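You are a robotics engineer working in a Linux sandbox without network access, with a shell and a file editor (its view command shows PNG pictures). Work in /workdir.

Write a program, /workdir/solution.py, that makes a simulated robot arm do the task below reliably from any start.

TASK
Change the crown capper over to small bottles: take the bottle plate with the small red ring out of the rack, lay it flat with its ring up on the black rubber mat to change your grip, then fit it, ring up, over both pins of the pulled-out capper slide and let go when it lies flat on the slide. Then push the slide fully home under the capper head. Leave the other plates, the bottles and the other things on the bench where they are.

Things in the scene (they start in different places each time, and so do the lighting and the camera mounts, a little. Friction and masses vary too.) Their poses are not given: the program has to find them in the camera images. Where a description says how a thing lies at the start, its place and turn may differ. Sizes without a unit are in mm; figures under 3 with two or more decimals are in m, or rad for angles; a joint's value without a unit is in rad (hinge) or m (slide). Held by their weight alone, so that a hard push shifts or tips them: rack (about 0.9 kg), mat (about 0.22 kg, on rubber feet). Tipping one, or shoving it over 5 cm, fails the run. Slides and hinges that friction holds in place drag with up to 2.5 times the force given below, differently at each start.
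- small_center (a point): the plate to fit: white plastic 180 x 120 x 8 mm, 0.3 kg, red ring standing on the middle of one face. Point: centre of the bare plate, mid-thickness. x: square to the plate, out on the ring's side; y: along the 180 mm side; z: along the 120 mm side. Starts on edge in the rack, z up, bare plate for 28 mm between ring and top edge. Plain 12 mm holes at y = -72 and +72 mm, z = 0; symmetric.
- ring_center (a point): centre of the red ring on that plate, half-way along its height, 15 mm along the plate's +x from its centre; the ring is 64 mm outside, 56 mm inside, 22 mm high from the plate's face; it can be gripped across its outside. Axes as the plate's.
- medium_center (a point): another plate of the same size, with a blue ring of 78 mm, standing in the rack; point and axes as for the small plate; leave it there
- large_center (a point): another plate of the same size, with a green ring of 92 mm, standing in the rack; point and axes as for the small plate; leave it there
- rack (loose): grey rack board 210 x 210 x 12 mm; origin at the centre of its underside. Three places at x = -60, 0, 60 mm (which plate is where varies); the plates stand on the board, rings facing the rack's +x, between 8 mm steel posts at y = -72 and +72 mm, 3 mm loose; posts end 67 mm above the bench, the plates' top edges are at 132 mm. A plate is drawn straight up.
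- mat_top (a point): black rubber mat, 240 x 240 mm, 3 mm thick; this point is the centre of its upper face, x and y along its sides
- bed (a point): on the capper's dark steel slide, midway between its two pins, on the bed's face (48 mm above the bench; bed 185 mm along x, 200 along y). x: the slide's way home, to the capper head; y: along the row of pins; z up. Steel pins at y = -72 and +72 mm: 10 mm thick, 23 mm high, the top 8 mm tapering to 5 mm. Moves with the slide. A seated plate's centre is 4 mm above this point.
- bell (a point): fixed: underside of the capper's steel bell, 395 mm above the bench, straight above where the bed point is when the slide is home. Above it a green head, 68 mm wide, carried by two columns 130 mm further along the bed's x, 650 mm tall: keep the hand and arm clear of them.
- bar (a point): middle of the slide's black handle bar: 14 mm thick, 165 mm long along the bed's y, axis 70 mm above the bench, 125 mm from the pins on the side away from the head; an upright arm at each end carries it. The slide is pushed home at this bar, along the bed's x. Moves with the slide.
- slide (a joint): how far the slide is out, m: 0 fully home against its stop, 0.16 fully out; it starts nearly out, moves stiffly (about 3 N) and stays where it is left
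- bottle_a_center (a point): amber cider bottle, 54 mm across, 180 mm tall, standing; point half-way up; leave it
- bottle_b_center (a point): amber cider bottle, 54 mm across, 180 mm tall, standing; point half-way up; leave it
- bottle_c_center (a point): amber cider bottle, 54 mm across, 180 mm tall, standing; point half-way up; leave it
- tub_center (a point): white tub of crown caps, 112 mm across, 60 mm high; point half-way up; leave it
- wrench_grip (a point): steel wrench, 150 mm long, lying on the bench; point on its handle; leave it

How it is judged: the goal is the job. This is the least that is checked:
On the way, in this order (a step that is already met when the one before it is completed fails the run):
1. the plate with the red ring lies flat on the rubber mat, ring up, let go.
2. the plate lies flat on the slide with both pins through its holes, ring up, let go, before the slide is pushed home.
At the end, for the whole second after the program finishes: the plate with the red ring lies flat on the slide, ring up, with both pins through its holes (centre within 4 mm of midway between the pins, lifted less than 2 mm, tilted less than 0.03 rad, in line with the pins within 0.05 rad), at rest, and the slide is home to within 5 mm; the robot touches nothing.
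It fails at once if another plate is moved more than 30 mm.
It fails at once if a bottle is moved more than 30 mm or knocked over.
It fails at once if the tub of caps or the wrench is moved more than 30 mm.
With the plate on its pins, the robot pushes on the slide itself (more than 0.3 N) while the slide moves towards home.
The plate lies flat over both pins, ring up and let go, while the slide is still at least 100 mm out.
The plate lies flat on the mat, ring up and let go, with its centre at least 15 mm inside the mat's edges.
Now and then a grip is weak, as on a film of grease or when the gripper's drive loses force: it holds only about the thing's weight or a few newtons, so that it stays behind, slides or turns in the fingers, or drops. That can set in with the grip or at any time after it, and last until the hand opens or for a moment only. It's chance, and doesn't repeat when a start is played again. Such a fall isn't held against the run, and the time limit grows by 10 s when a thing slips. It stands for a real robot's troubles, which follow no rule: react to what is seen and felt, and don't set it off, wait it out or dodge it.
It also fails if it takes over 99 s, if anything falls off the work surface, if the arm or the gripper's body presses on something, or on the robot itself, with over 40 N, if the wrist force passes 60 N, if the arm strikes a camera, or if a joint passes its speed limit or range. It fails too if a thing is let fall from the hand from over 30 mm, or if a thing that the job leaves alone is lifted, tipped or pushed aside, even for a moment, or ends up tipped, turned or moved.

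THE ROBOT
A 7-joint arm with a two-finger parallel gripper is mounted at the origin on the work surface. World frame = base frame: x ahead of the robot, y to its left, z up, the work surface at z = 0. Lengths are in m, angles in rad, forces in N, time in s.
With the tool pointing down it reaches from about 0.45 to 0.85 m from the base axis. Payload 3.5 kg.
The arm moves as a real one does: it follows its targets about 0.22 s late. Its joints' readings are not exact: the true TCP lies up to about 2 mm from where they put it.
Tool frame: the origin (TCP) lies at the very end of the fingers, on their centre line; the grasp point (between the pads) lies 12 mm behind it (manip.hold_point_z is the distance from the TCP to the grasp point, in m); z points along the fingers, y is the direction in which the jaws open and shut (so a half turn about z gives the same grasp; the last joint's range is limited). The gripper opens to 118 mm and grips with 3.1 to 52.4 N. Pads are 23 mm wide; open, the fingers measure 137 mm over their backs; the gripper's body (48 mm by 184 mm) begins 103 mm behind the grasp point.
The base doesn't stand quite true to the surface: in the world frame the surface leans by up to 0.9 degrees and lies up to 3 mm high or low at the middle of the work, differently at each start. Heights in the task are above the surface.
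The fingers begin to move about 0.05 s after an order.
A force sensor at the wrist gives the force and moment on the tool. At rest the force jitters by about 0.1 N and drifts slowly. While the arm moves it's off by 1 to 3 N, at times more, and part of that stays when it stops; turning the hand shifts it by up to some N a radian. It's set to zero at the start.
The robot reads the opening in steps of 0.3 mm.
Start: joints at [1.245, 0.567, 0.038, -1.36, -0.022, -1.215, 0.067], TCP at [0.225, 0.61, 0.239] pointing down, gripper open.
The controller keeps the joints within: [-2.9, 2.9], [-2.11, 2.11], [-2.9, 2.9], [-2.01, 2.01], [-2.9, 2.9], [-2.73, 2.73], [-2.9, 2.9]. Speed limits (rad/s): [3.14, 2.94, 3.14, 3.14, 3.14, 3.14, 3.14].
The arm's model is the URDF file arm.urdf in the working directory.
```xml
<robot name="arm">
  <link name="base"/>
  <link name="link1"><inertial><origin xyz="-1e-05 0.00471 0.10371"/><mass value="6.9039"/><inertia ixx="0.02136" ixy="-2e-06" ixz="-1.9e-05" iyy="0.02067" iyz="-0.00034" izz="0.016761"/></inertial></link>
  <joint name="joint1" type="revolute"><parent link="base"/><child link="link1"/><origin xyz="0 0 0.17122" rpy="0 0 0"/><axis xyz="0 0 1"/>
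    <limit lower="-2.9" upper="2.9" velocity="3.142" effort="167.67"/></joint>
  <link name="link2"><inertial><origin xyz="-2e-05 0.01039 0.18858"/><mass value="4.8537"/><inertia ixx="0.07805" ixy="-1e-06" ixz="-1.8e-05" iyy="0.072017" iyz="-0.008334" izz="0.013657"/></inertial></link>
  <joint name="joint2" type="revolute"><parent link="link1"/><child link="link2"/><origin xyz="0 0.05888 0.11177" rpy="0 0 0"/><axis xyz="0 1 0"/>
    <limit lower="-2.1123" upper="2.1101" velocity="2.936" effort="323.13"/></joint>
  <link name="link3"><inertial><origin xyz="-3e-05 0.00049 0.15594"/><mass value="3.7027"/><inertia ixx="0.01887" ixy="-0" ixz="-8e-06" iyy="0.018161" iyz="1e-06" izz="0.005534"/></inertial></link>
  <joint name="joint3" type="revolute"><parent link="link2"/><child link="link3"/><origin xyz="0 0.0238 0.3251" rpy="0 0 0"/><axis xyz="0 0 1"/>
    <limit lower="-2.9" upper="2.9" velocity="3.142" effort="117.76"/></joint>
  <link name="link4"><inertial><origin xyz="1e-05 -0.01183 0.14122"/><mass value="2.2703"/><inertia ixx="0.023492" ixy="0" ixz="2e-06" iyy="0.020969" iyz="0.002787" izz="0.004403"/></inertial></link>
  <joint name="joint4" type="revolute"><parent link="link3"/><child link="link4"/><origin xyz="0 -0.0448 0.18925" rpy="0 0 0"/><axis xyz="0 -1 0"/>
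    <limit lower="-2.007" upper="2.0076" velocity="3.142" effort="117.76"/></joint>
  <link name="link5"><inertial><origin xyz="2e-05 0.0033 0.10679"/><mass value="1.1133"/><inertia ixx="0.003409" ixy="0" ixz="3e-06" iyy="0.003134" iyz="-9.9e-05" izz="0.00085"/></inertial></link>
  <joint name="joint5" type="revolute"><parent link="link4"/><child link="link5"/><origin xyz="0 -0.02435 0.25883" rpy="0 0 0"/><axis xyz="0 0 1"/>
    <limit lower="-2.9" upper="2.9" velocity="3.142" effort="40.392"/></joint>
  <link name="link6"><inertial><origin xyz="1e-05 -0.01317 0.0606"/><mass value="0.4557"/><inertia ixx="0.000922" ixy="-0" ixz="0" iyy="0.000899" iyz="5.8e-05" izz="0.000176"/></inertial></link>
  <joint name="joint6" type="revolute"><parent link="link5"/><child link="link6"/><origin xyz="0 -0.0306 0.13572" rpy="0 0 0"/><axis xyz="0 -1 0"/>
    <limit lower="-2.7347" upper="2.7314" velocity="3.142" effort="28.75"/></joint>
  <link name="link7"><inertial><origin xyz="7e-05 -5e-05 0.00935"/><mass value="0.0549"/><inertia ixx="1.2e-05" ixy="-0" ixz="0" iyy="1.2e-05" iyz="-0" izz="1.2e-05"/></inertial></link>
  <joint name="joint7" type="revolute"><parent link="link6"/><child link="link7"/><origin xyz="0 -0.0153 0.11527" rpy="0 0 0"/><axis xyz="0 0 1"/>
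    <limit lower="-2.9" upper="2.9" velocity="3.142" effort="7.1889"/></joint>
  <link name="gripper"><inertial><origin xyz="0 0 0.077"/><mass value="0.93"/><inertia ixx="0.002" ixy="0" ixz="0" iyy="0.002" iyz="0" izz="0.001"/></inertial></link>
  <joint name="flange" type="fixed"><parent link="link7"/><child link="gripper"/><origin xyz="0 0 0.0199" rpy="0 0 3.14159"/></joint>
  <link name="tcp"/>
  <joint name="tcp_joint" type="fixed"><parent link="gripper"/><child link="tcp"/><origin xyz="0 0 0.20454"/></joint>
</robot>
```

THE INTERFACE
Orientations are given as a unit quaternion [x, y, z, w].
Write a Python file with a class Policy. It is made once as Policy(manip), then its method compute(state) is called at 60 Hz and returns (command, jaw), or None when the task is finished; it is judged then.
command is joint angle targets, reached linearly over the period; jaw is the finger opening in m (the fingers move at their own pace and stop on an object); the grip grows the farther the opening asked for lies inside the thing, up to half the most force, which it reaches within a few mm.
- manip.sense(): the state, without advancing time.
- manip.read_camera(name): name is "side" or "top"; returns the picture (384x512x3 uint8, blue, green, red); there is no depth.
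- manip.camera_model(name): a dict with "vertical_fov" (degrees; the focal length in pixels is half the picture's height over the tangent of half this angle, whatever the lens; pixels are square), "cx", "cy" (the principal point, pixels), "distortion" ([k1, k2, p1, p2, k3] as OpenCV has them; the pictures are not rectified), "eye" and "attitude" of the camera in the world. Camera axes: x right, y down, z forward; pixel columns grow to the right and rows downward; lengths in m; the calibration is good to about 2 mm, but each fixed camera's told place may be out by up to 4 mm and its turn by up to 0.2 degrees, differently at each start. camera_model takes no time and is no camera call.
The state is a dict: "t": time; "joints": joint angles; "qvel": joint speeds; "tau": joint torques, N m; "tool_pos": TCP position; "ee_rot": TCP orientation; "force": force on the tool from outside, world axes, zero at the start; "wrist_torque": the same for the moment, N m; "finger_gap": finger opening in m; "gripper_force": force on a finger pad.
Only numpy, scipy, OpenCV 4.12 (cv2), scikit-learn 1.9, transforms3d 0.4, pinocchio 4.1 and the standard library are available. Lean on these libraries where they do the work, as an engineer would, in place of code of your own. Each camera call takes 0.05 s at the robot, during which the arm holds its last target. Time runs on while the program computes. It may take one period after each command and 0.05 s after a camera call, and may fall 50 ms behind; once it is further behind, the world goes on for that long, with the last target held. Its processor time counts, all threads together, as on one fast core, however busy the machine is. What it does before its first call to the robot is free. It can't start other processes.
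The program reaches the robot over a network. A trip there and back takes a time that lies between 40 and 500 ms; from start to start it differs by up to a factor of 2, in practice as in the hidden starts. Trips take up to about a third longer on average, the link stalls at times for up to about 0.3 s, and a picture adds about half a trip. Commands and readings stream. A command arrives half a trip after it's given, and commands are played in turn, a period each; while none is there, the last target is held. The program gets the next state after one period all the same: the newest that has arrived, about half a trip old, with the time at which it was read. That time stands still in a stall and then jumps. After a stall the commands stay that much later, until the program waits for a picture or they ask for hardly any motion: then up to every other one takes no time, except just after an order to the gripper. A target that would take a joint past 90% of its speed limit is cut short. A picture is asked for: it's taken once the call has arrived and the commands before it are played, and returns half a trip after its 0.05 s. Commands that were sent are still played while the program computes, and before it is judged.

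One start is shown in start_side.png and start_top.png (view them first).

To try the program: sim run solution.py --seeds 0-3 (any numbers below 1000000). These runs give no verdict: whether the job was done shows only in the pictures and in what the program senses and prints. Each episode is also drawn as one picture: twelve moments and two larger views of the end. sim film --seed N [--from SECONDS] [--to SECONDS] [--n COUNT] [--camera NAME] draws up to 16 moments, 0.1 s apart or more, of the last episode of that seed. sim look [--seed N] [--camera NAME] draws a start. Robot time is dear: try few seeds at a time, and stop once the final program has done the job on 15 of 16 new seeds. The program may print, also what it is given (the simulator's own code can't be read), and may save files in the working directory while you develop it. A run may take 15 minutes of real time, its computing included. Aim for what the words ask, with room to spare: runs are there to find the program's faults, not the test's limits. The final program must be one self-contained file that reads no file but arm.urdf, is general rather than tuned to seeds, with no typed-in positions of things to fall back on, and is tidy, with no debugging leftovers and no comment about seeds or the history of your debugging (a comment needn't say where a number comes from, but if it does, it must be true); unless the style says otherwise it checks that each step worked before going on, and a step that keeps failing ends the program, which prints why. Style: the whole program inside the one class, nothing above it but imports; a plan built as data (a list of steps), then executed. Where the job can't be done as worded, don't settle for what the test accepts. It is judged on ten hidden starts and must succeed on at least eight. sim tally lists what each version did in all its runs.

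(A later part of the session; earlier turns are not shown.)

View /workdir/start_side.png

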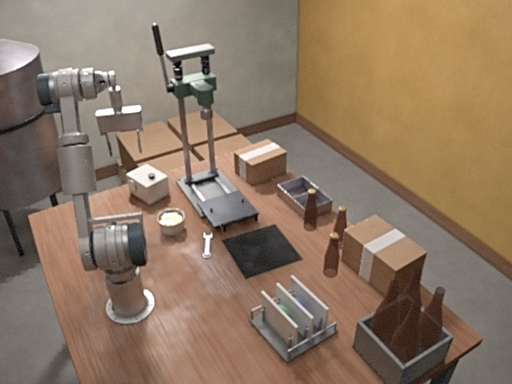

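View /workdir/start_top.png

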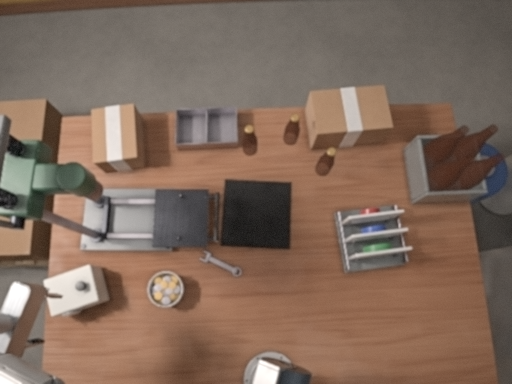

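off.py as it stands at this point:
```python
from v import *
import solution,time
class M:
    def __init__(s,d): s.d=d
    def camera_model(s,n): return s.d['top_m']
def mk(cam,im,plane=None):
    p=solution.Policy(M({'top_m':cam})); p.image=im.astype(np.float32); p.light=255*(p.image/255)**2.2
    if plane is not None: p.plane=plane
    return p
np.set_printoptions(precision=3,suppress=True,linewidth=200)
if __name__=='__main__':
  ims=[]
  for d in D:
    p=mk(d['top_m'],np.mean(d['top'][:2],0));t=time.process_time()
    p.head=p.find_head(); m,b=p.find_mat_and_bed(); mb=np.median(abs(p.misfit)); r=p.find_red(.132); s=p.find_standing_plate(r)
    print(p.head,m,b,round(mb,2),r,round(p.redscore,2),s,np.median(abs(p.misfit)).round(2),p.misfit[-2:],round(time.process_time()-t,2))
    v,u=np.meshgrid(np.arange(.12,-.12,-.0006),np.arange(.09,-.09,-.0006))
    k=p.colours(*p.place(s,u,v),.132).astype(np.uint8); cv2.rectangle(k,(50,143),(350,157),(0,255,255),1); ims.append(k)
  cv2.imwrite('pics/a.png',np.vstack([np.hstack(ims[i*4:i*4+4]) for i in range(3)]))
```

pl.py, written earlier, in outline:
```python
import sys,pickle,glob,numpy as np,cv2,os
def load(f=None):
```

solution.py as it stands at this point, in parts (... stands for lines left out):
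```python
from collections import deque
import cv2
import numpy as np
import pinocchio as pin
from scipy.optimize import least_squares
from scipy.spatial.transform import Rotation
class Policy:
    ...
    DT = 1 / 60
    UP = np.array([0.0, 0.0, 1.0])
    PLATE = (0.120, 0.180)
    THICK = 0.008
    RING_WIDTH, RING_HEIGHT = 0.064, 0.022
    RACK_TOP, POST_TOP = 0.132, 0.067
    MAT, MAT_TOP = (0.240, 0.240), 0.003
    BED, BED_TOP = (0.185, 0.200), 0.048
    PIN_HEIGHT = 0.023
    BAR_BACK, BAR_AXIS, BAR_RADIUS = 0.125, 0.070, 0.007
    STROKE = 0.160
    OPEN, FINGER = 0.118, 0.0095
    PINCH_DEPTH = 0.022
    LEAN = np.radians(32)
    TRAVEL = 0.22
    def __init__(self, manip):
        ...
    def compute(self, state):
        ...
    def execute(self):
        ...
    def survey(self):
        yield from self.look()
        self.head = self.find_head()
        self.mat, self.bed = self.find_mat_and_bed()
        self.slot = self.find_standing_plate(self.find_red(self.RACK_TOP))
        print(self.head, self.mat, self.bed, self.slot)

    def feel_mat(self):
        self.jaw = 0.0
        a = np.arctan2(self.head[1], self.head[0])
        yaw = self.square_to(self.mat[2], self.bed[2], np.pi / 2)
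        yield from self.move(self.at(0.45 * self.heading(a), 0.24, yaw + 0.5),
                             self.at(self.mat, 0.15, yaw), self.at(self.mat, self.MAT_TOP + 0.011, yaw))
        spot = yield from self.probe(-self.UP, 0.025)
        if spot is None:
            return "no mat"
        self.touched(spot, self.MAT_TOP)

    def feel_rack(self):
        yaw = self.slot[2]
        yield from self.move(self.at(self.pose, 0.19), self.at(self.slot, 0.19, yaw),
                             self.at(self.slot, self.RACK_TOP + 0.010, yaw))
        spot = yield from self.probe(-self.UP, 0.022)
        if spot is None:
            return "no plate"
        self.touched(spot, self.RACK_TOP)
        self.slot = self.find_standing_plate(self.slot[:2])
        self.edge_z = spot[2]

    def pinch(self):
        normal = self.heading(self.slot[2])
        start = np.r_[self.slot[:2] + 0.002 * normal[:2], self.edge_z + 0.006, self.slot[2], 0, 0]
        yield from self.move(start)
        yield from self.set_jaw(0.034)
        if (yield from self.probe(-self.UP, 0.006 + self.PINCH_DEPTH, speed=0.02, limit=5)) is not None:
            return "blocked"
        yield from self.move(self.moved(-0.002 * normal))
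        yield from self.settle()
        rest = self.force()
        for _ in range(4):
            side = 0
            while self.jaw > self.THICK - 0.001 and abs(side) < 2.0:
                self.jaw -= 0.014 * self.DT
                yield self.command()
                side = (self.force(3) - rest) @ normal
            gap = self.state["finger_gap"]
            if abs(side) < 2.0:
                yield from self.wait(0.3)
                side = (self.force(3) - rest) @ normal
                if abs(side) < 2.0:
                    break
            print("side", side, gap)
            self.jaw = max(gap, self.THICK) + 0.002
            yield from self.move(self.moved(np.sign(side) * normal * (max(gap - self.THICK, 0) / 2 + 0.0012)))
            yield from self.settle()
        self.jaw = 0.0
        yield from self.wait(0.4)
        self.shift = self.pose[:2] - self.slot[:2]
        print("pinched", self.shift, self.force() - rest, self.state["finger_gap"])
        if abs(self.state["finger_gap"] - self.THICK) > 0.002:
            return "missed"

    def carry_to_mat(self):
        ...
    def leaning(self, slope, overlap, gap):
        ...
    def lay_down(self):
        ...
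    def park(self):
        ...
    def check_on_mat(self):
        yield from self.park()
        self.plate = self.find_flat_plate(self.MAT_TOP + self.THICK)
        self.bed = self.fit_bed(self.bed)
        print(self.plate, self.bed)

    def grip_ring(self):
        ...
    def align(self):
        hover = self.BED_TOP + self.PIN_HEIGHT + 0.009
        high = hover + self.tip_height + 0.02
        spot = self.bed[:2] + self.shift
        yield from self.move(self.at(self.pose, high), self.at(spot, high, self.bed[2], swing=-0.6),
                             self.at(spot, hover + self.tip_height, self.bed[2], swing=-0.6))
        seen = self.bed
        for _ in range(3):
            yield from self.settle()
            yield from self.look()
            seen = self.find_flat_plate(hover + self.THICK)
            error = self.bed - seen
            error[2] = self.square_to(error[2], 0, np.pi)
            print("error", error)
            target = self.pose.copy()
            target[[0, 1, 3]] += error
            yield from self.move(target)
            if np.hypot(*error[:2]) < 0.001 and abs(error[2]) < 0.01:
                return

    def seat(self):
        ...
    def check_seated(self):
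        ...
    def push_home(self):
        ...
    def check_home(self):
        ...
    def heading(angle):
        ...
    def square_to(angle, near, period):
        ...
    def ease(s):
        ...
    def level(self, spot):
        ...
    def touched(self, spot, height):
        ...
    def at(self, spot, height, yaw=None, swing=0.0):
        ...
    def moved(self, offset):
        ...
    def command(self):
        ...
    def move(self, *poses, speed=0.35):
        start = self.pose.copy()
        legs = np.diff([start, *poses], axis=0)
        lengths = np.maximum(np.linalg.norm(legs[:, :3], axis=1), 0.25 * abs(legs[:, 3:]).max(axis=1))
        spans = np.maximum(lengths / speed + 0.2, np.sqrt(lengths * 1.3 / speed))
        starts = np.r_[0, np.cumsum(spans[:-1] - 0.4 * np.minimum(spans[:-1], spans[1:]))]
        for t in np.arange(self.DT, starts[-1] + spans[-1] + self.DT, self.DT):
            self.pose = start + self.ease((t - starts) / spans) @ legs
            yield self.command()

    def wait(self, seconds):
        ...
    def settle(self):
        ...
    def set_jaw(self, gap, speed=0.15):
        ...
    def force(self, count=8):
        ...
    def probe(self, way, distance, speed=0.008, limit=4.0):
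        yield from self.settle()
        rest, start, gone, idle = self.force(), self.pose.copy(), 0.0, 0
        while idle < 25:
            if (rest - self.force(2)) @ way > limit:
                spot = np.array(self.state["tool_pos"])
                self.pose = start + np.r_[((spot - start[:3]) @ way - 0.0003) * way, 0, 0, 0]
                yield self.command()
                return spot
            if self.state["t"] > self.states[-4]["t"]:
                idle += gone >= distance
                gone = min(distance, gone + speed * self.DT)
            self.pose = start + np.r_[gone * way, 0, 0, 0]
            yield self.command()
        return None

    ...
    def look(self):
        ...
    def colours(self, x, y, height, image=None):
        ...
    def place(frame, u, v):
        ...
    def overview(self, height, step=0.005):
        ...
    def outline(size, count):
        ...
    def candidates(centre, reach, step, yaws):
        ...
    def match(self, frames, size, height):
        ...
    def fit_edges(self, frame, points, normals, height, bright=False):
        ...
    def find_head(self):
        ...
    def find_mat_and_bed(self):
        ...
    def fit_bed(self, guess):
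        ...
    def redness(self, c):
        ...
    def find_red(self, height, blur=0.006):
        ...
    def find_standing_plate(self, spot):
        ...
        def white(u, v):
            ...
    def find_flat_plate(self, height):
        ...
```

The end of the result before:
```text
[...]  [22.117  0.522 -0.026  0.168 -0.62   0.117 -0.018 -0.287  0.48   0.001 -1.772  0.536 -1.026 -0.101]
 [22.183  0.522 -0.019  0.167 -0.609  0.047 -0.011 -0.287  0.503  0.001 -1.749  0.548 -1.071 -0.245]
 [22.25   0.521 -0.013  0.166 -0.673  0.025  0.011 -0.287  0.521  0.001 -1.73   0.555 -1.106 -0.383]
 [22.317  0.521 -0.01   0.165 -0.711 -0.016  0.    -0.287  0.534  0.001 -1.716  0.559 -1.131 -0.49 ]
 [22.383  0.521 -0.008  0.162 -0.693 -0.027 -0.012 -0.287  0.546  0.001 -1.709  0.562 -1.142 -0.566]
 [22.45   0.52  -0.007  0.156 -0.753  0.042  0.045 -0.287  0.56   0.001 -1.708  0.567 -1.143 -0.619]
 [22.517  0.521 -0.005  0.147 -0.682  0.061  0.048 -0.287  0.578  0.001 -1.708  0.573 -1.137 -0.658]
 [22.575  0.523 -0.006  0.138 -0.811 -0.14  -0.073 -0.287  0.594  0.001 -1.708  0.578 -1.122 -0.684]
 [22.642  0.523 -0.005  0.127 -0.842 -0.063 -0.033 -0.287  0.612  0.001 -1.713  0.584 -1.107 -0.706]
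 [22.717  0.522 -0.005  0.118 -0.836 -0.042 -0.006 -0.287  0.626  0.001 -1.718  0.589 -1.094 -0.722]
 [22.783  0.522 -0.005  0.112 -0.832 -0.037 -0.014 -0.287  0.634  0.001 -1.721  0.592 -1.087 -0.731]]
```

```bash
cd /workdir; python3 -c "
from off import *
from pl import load
d=load(); p=mk(d['cam'],d['I'][1][1])
x,y,c=p.overview(.022,.002); r=p.redness(c)
ims=[(np.exp(c)-10).astype('uint8')[::-1,::-1],cv2.cvtColor((r*600+60).clip(0,255).astype('uint8')[::-1,::-1],8)]
p=mk(d['cam'],d['I'][0][1]);x,y,c=p.overview(.022,.002); r=p.redness(c)
ims+=[(np.exp(c)-10).astype('uint8')[::-1,::-1],cv2.cvtColor((r*600+60).clip(0,255).astype('uint8')[::-1,::-1],8)]
cv2.imwrite('pics/a.png',np.vstack([np.hstack(ims[:2]),np.hstack(ims[2:])]))
for d in D:
    p=mk(d['top_m'],np.mean(d['top'][:2],0)); x,y,c=p.overview(.132,.004); r=cv2.GaussianBlur(p.redness(c),(0,0),1.2); b=r.argmax(); o=r*(np.hypot(x-x.flat[b],y-y.flat[b])>.06); k=o.argmax();print(r.max(),o.max(),x.flat[k],y.flat[k])
"
```

View /workdir/pics/a.png

```text
0.43358225 0.16906965 0.6080000000000003 -0.6279999999999999
0.49217734 0.13631068 0.5520000000000003 -0.2759999999999996
0.31057853 0.1766344 0.6040000000000003 -0.6239999999999999
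0.38807732 0.17965813 0.6160000000000003 -0.7
0.38941637 0.17779118 0.6040000000000003 -0.5999999999999999
0.48369512 0.18063998 0.6080000000000003 -0.7
0.40865675 0.17294066 0.6320000000000003 -0.7
0.53339773 0.2058282 0.6200000000000003 -0.6479999999999999
0.33645666 0.17428522 0.7040000000000004 -0.7
0.4097054 0.14700398 0.7120000000000004 -0.7
0.38951513 0.18325174 0.6360000000000003 -0.692
0.46076483 0.17540964 0.7120000000000004 -0.6399999999999999
```

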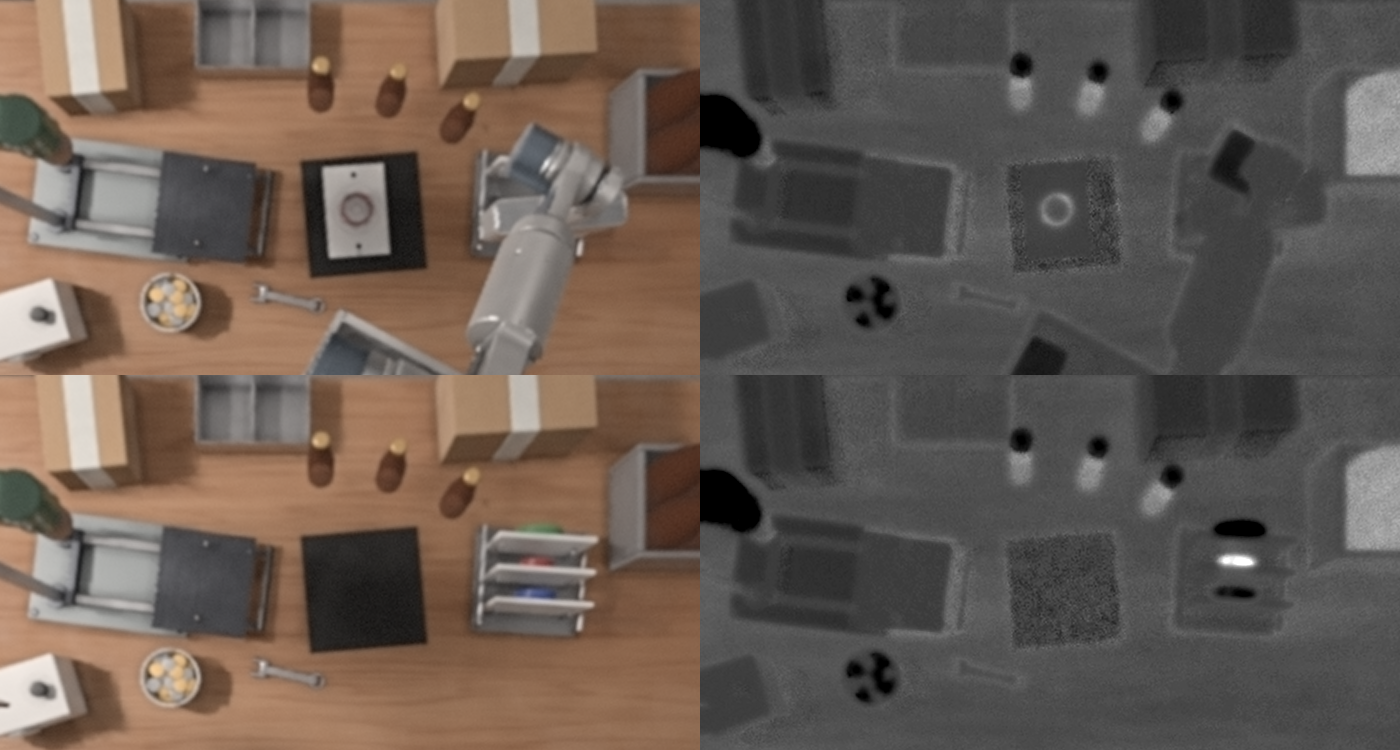

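```bash
cd /workdir; cat > ed.py <<'E'
import re
def sub(name,new,f='solution.py'):
    s=open(f).read()
    m=re.search(r'(    @staticmethod\n)?    def %s\(.*?(?=\n    (def |@|# ----)|\Z)'%name,s,re.S)
    open(f,'w').write(s[:m.start()]+new.strip('\n')+'\n'+s[m.end():])
def rep(a,b,f='solution.py'):
    s=open(f).read(); assert s.count(a)>=1,a; open(f,'w').write(s.replace(a,b))
E
python3 - <<'E'
from ed import *
sub('find_red','''
    def find_standing_ring(self):
        x, y, c = self.overview(self.RACK_TOP, 0.004)
        red = cv2.GaussianBlur(self.redness(c), (0, 0), 1.2) * (np.hypot(x, y) < 0.85)
        best = red.argmax()
        weight = (red - 0.6 * red.max()).clip(0) * (np.hypot(x - x.flat[best], y - y.flat[best]) < 0.06)
        return np.array([np.average(x, weights=weight), np.average(y, weights=weight)])

    def find_flat_ring(self, height):
        x, y, c = self.overview(height + self.RING_HEIGHT / 2, 0.004)
        radius = np.hypot(*np.mgrid[-12:13, -12:13]) * 0.004
        ring = np.exp(-0.5 * ((radius - 0.030) / 0.005) ** 2).astype(np.float32)
        score = cv2.matchTemplate(self.redness(c), ring, cv2.TM_CCOEFF_NORMED)
        i, j = np.add(np.unravel_index(score.argmax(), score.shape), 12)
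        print("ringscore", score.max())
        return np.array([x[i, j], y[i, j]])
''')
rep('self.find_red(self.RACK_TOP)','self.find_standing_ring()')
sub('find_flat_plate','''
    def find_flat_plate(self, height, guess=None):
        if guess is None:
            frames = self.candidates(self.find_flat_ring(height), 0.008, 0.004, np.radians(np.arange(0, 180, 3)))
        else:
            frames = self.candidates(guess, 0.016, 0.004, guess[2] + np.radians(np.arange(-15, 16, 3)))
        points, normals = self.outline(self.PLATE, 6)
        inside, outside = (self.colours(*self.place(frames, *(points + d * normals).T), height).min(axis=2)
                           for d in (-0.005, 0.005))
        frame = frames[(inside - outside).clip(-10, 50).mean(axis=1).argmax(), 0]
        return self.fit_edges(frame, *self.outline(self.PLATE, 16), height, bright=True)
''')
rep('self.find_flat_plate(hover + self.THICK)','self.find_flat_plate(hover + self.THICK, self.bed)')
sub('pinch','''
    def pinch(self):
        normal = self.heading(self.slot[2])
        self.jaw = 0.034
        yield from self.move(np.r_[self.slot[:2] + 0.002 * normal[:2], self.edge_z + 0.005, self.slot[2], 0, 0])
        if (yield from self.probe(-self.UP, 0.005 + self.PINCH_DEPTH, speed=0.02, limit=4)) is not None:
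            return "blocked"
        self.jaw = 0.030
        yield from self.move(self.moved(-0.002 * normal))
        for _ in range(4):
            yield from self.settle()
            rest, side = self.mean("wrist_torque"), 0
            while self.state["finger_gap"] > self.THICK + 0.0015 and abs(side) < 0.12:
                self.jaw = max(self.jaw - 0.014 * self.DT, self.THICK)
                yield self.command()
                side = np.cross(self.mean("wrist_torque", 2) - rest, -self.UP) @ normal
            slack = self.state["finger_gap"] - self.THICK
            print("side", side, slack)
            if slack <= 0.0015:
                break
            self.jaw = self.THICK + max(0.005, slack - 0.004)
            yield from self.move(self.moved(np.sign(side) * normal * slack / 2))
        self.jaw = 0.0
        yield from self.wait(0.4)
        self.shift = self.pose[:2] - self.slot[:2]
        print("pinched", self.shift, self.mean("wrist_torque") - rest, self.state["finger_gap"])
        if abs(self.state["finger_gap"] - self.THICK) > 0.002:
            return "missed"
''')
sub('force','''
    def mean(self, key, count=8):
        return np.mean([s[key] for s in list(self.states)[-count:]], axis=0)
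''')
rep('self.force()','self.mean("force")');rep('self.force(2)','self.mean("force", 2)')
rep('limit=4.0','limit=2.5')
rep('''        self.edge_z = spot[2]
''','''        self.edge_z = spot[2]
        self.pose[2] = self.edge_z + 0.005
        yield from self.wait(0.3)
''')
rep('''        self.touched(spot, self.MAT_TOP)
''','''        self.touched(spot, self.MAT_TOP)
        self.pose[2] += 0.004
''')
rep('''        for t in np.arange(self.DT, starts[-1] + spans[-1] + self.DT, self.DT):
            self.pose = start + self.ease((t - starts) / spans) @ legs
            yield self.command()
''','''        t, pace = 0.0, 1.0
        while t < starts[-1] + spans[-1]:
            t += pace * self.DT
            self.pose = start + self.ease((t - starts) / spans) @ legs
            before = self.q
            yield self.command()
            pace = min(1.0, pace * min(1.03, 1.7 * self.DT / (abs(self.q - before).max() + 1e-9)))
''')
rep('0.25 * abs(legs','0.33 * abs(legs')
E
cat solution.py devtail.py > dev.py; sim run dev.py --seeds 2; python3 pl.py 28 70
```

View /workdir/pics/p.png

View /workdir/pics/i.png

```text
seed 2: ran (62.95 s, 0.09 s of it while the program computed)
  peaks (forces smoothed over 0.04 s; joint_speed as a share of its limit): {'wrist_N': 23.47, 'joint_speed': 0.54}
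  printed:
    0.0 survey
    [0.57 0.56] [ 0.5226 -0.03    0.0842] [0.5274 0.2859 1.4632] [ 0.5379 -0.3569 -0.0596]
    0.3 feel mat
    touch [ 0.5226 -0.03    0.0028] [-0.0002  0.      0.    ]
    5.5 feel rack
    touch [ 0.538  -0.3569  0.1285] [-0.0001 -0.0004  0.0092]
    11.1 pinch
    side -0.1909632257133459 0.006848
    side -0.0172760251524159 0.0014719999999999994
    pinched [-0.0034  0.0002] [0.2725 0.1877 0.0328] 0.007936
    17.3 carry
    21.1 lay
    slid 0.0017432681782548337
    27.4 check mat
    ringscore 0.8421288
    [ 0.5304 -0.014   1.6452] [0.5269 0.2853 1.4621]
    30.0 grip ring
    ring 0.062208 26.19436958062579
    35.4 align
    error [ 0.0001 -0.0003  0.0037]
    38.4 seat
    seat -0.00020344869703579427
    42.8 check seat
    ringscore 0.8736424
    seated [0.0011 0.0003 0.0031]
    46.2 push
    None [0.5252 0.299  0.0593] 0.16909515689804563
    58.3 check home
    logs/218242982.pkl
seed 2 drawn, picture: /workdir/pics/film_14_2.png
1 run
```

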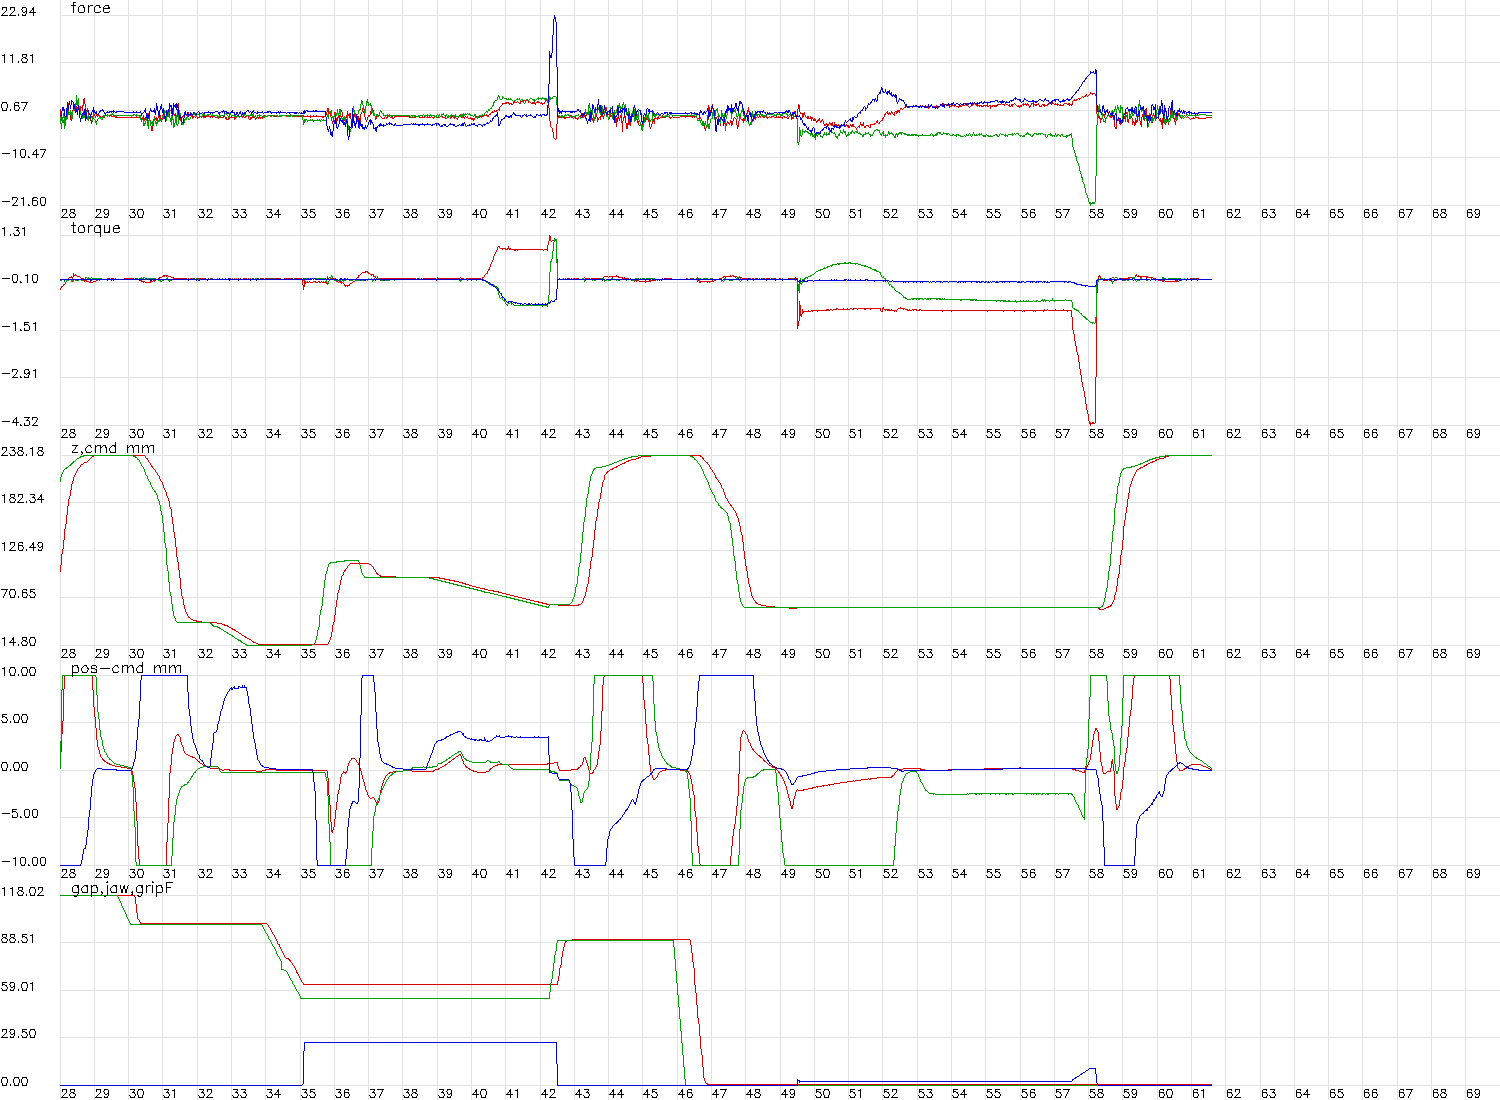

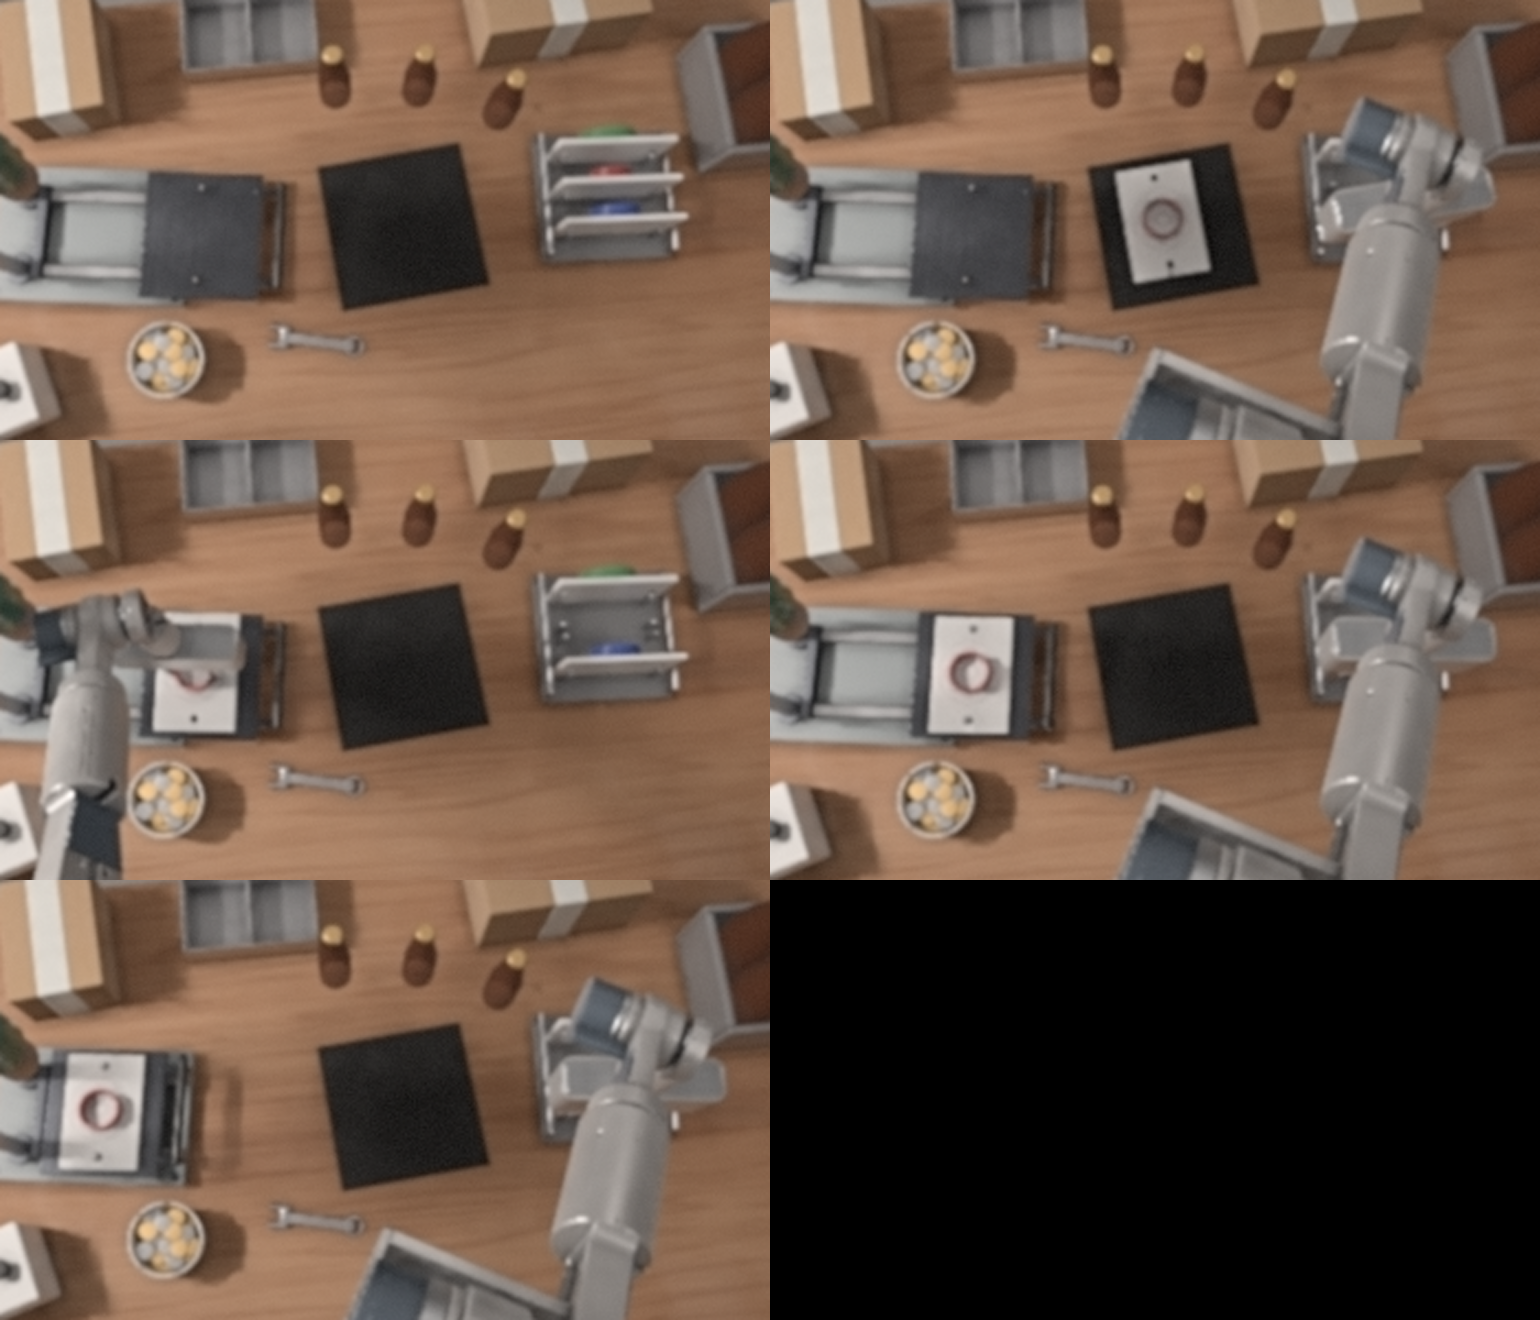

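```bash
cd /workdir; python3 -c "
from off import *
from pl import load
d=load(); ims=[]
for k,z in ((2,.434),(1,.58)):
    t,im,pl,pose=d['I'][k]; p=mk(d['cam'],im,pl); b=np.array([*pose[:2],d['bed'][2]])
    u,v=np.meshgrid(np.arange(.3,-.15,-.0006),np.arange(-.2,.25,.0006))
    a=(p.colours(*p.place(b,u,v),z)*1.3).clip(0,255).astype('uint8')
    for r in (.05,.1,.15): cv2.circle(a,(500,333),int(r/.0006),(0,255,255),1)
    ims.append(a)
cv2.imwrite('pics/a.png',np.hstack(ims))
"; sim film --seed 2 --from 37.5 --to 57.9 --n 4 --camera top;  sim film --seed 2 --from 37.5 --to 57.9 --n 4 --camera side
```

View /workdir/pics/a.png

```text
picture: /workdir/pics/part_1_2.png
picture: /workdir/pics/part_2_2.png
```

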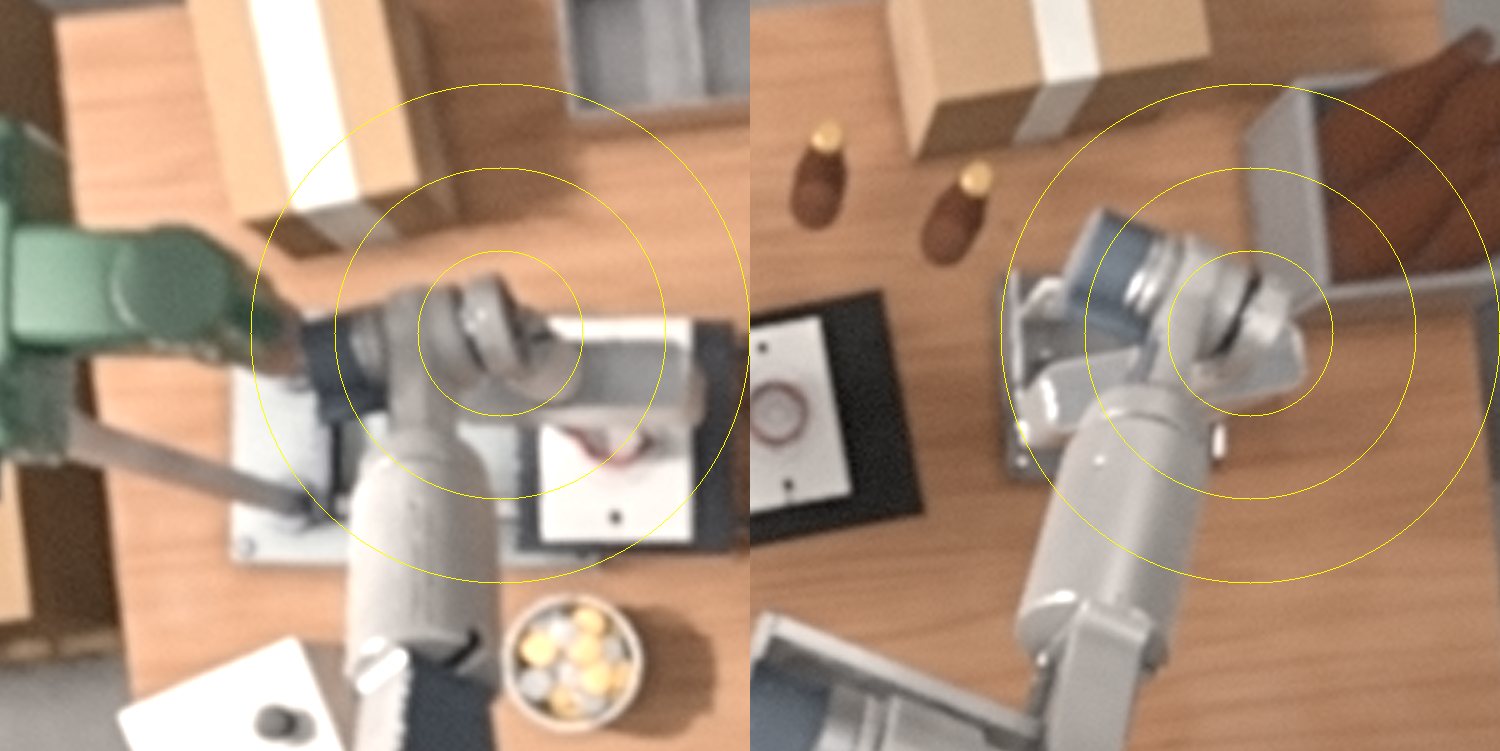

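```bash
cd /workdir; cat > clr.py <<'E'
from off import *
import pinocchio as pin
S=[]
for d in D:
    p=mk(d['top_m'],np.mean(d['top'][:2],0)); p.head=p.find_head(); m,b=p.find_mat_and_bed(); S.append((p,b,m))
def ik(p,pos,R,sw):
    q=np.array([.5,.6,0,-1.5,0,-1.0,0])
    for _ in range(150):
        J=pin.computeFrameJacobian(p.model,p.data,q,p.tcp,pin.LOCAL_WORLD_ALIGNED); n=pin.updateFramePlacement(p.model,p.data,p.tcp)
        e=np.r_[pos-n.translation,pin.log3(R@n.rotation.T),sw-q[2]]; q=q+np.clip(np.linalg.solve(np.vstack([J,np.eye(7)[2]]),e),-.05,.05)
    pin.framesForwardKinematics(p.model,p.data,q); return q
def spheres(p):
    o=p.data.oMi; T=p.data.oMf[p.tcp]; out=[]
    for y in np.linspace(-.02,.095,8): out.append((*o[6].act(np.array([0,y-.0153,0])),.036))
    for z in np.linspace(0,.13,8): out.append((*o[5].act(np.array([0,0,z])),.026))
    for z in np.linspace(-.26,.03,16): out.append((*o[5].act(np.array([0,0,z])),.045))
    for z in np.linspace(.2,.34,8): out.append((*T.act(np.array([0,0,-z])),.03))
    for z in (.135,.18):
        for y in np.linspace(-.07,.07,9): out.append((*T.act(np.array([0,y,-z])),.028))
    for z in np.linspace(0,.11,10):
        for y in (-.037,.037): out.append((*T.act(np.array([0,y,-z])),.012))
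    return np.array(out)
def ev(lean,sw,push=False):
    cl=[];V=[];Q=[]
    for p,b,m in S:
        w=p.heading(b[2]); pos=np.r_[b[:2],.092]
        if push: pos=np.r_[b[:2],.058]+w*.015
        R=Rot.from_euler('ZY',[b[2],-lean]).as_matrix()@(np.array([[0,-1,0],[-1,0,0],[0,0,-1]]) if push else np.diag([1,-1,-1]))
        q=ik(p,pos,R,sw); s=spheres(p); bell=b[:2]+.15*w[:2]
        dd=np.min([np.hypot((np.linalg.norm(s[:,:2]-bell-k*w[:2],axis=1)-.034).clip(0),(.395-s[:,2]).clip(0))-s[:,3] for k in (0,.06,.13)]); cl.append(dd)
        pts,_=p.outline(p.PLATE,12); P=np.c_[np.array(p.place(b,*pts.T)).T,np.full(48,.088)]
        r=p.camera['eye']-P; r/=np.linalg.norm(r,axis=1)[:,None]
        dist=np.linalg.norm(np.cross(s[None,:,:3]-P[:,None],r[:,None]),axis=2)-s[:,3]
        V.append((dist.min(1)>.004).reshape(4,12).sum(1));Q.append(q)
    print(round(np.degrees(lean)),sw,'clear',np.min(cl).round(3),'vis min',np.min(V,0),'mean',np.mean(V,0).round(),np.min(Q,0).round(2),np.max(Q,0).round(2))
for l in (0,8,11,14):
    for sw in (0,-.6,-.9,-1.2): ev(np.radians(l),sw)
for l in (0,15,20): ev(np.radians(l),0,True)
E
python3 clr.py
```

```text
0 0 clear 0.002 vis min [ 0 12  4  4] mean [ 0. 12.  5.  5.] [ 0.48  0.57  0.   -1.8  -0.   -0.92 -1.18] [ 0.58  0.72  0.   -1.5   0.   -0.77 -0.85]
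0 -0.6 clear -0.015 vis min [ 0 12  8  4] mean [ 0. 12. 11.  5.] [ 0.82  0.77 -0.6  -1.66  0.53 -1.04 -1.6 ] [ 0.93  0.91 -0.6  -1.36  0.54 -0.89 -1.29]
0 -0.9 clear -0.015 vis min [ 0 12  8  4] mean [ 0. 12. 11.  5.] [ 0.92  0.93 -0.9  -1.6   0.82 -1.17 -1.79] [ 1.05  1.05 -0.9  -1.31  0.83 -1.03 -1.51]
0 -1.2 clear -0.013 vis min [ 0 12  8  4] mean [ 0. 12. 11.  5.] [ 0.98  1.13 -1.2  -1.57  1.1  -1.34 -1.95] [ 1.11  1.22 -1.2  -1.27  1.12 -1.24 -1.68]
8 0 clear 0.036 vis min [ 0 10  0  0] mean [ 0. 12.  0.  0.] [ 0.41  0.54  0.   -1.85  0.17 -0.86 -1.38] [ 0.51  0.7   0.   -1.54  0.18 -0.67 -1.05]
8 -0.6 clear 0.033 vis min [0 9 7 0] mean [ 0. 12. 10.  0.] [ 0.75  0.73 -0.6  -1.72  0.7  -1.03 -1.77] [ 0.87  0.88 -0.6  -1.4   0.7  -0.85 -1.49]
8 -0.9 clear 0.034 vis min [0 9 9 0] mean [ 4. 12. 11.  0.] [ 0.86  0.89 -0.9  -1.67  0.97 -1.18 -1.94] [ 1.    1.03 -0.9  -1.35  0.98 -1.02 -1.68]
8 -1.2 clear 0.039 vis min [5 9 9 0] mean [ 9. 12. 11.  1.] [ 0.92  1.1  -1.2  -1.64  1.23 -1.38 -2.08] [ 1.06  1.2  -1.2  -1.32  1.24 -1.25 -1.82]
11 0 clear 0.053 vis min [0 4 0 0] mean [0. 7. 0. 0.] [ 0.38  0.53  0.   -1.87  0.24 -0.85 -1.46] [ 0.48  0.69  0.   -1.55  0.27 -0.65 -1.15]
11 -0.6 clear 0.052 vis min [0 7 5 0] mean [0. 9. 7. 0.] [ 0.72  0.72 -0.6  -1.74  0.76 -1.04 -1.84] [ 0.84  0.88 -0.6  -1.41  0.78 -0.84 -1.57]
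11 -0.9 clear 0.054 vis min [0 7 8 0] mean [ 0.  9. 11.  0.] [ 0.83  0.88 -0.9  -1.69  1.02 -1.2  -2.  ] [ 0.97  1.02 -0.9  -1.37  1.04 -1.02 -1.75]
11 -1.2 clear 0.059 vis min [0 7 9 0] mean [ 2.  8. 11.  0.] [ 0.89  1.09 -1.2  -1.66  1.28 -1.4  -2.12] [ 1.04  1.2  -1.2  -1.34  1.29 -1.27 -1.87]
14 0 clear 0.07 vis min [0 0 0 0] mean [0. 2. 0. 0.] [ 0.35  0.53  0.   -1.89  0.31 -0.84 -1.54] [ 0.45  0.69  0.   -1.56  0.36 -0.63 -1.25]
14 -0.6 clear 0.071 vis min [0 6 4 0] mean [0. 8. 6. 0.] [ 0.69  0.71 -0.6  -1.75  0.82 -1.05 -1.9 ] [ 0.82  0.87 -0.6  -1.43  0.85 -0.84 -1.66]
14 -0.9 clear 0.074 vis min [0 6 6 0] mean [0. 7. 9. 0.] [ 0.8   0.88 -0.9  -1.71  1.07 -1.21 -2.05] [ 0.95  1.02 -0.9  -1.38  1.1  -1.03 -1.81]
14 -1.2 clear 0.075 vis min [0 6 9 0] mean [ 1.  7. 11.  0.] [ 0.87  1.09 -1.2  -1.68  1.32 -1.42 -2.17] [ 1.02  1.2  -1.2  -1.35  1.34 -1.29 -1.93]
0 0 clear -0.009 vis min [0 6 5 6] mean [0. 8. 7. 9.] [ 0.51  0.64  0.   -1.8  -0.   -0.87  0.41] [ 0.6   0.77  0.   -1.51  0.   -0.71  0.74]
15 0 clear 0.061 vis min [0 0 0 0] mean [0. 0. 0. 0.] [ 0.36  0.59  0.   -1.89  0.36 -0.78 -0.01] [ 0.47  0.74  0.   -1.57  0.43 -0.56  0.27]
20 0 clear 0.092 vis min [3 0 0 0] mean [5. 0. 2. 0.] [ 0.31  0.59  0.   -1.91  0.49 -0.78 -0.16] [ 0.42  0.74  0.   -1.58  0.61 -0.55  0.08]
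```

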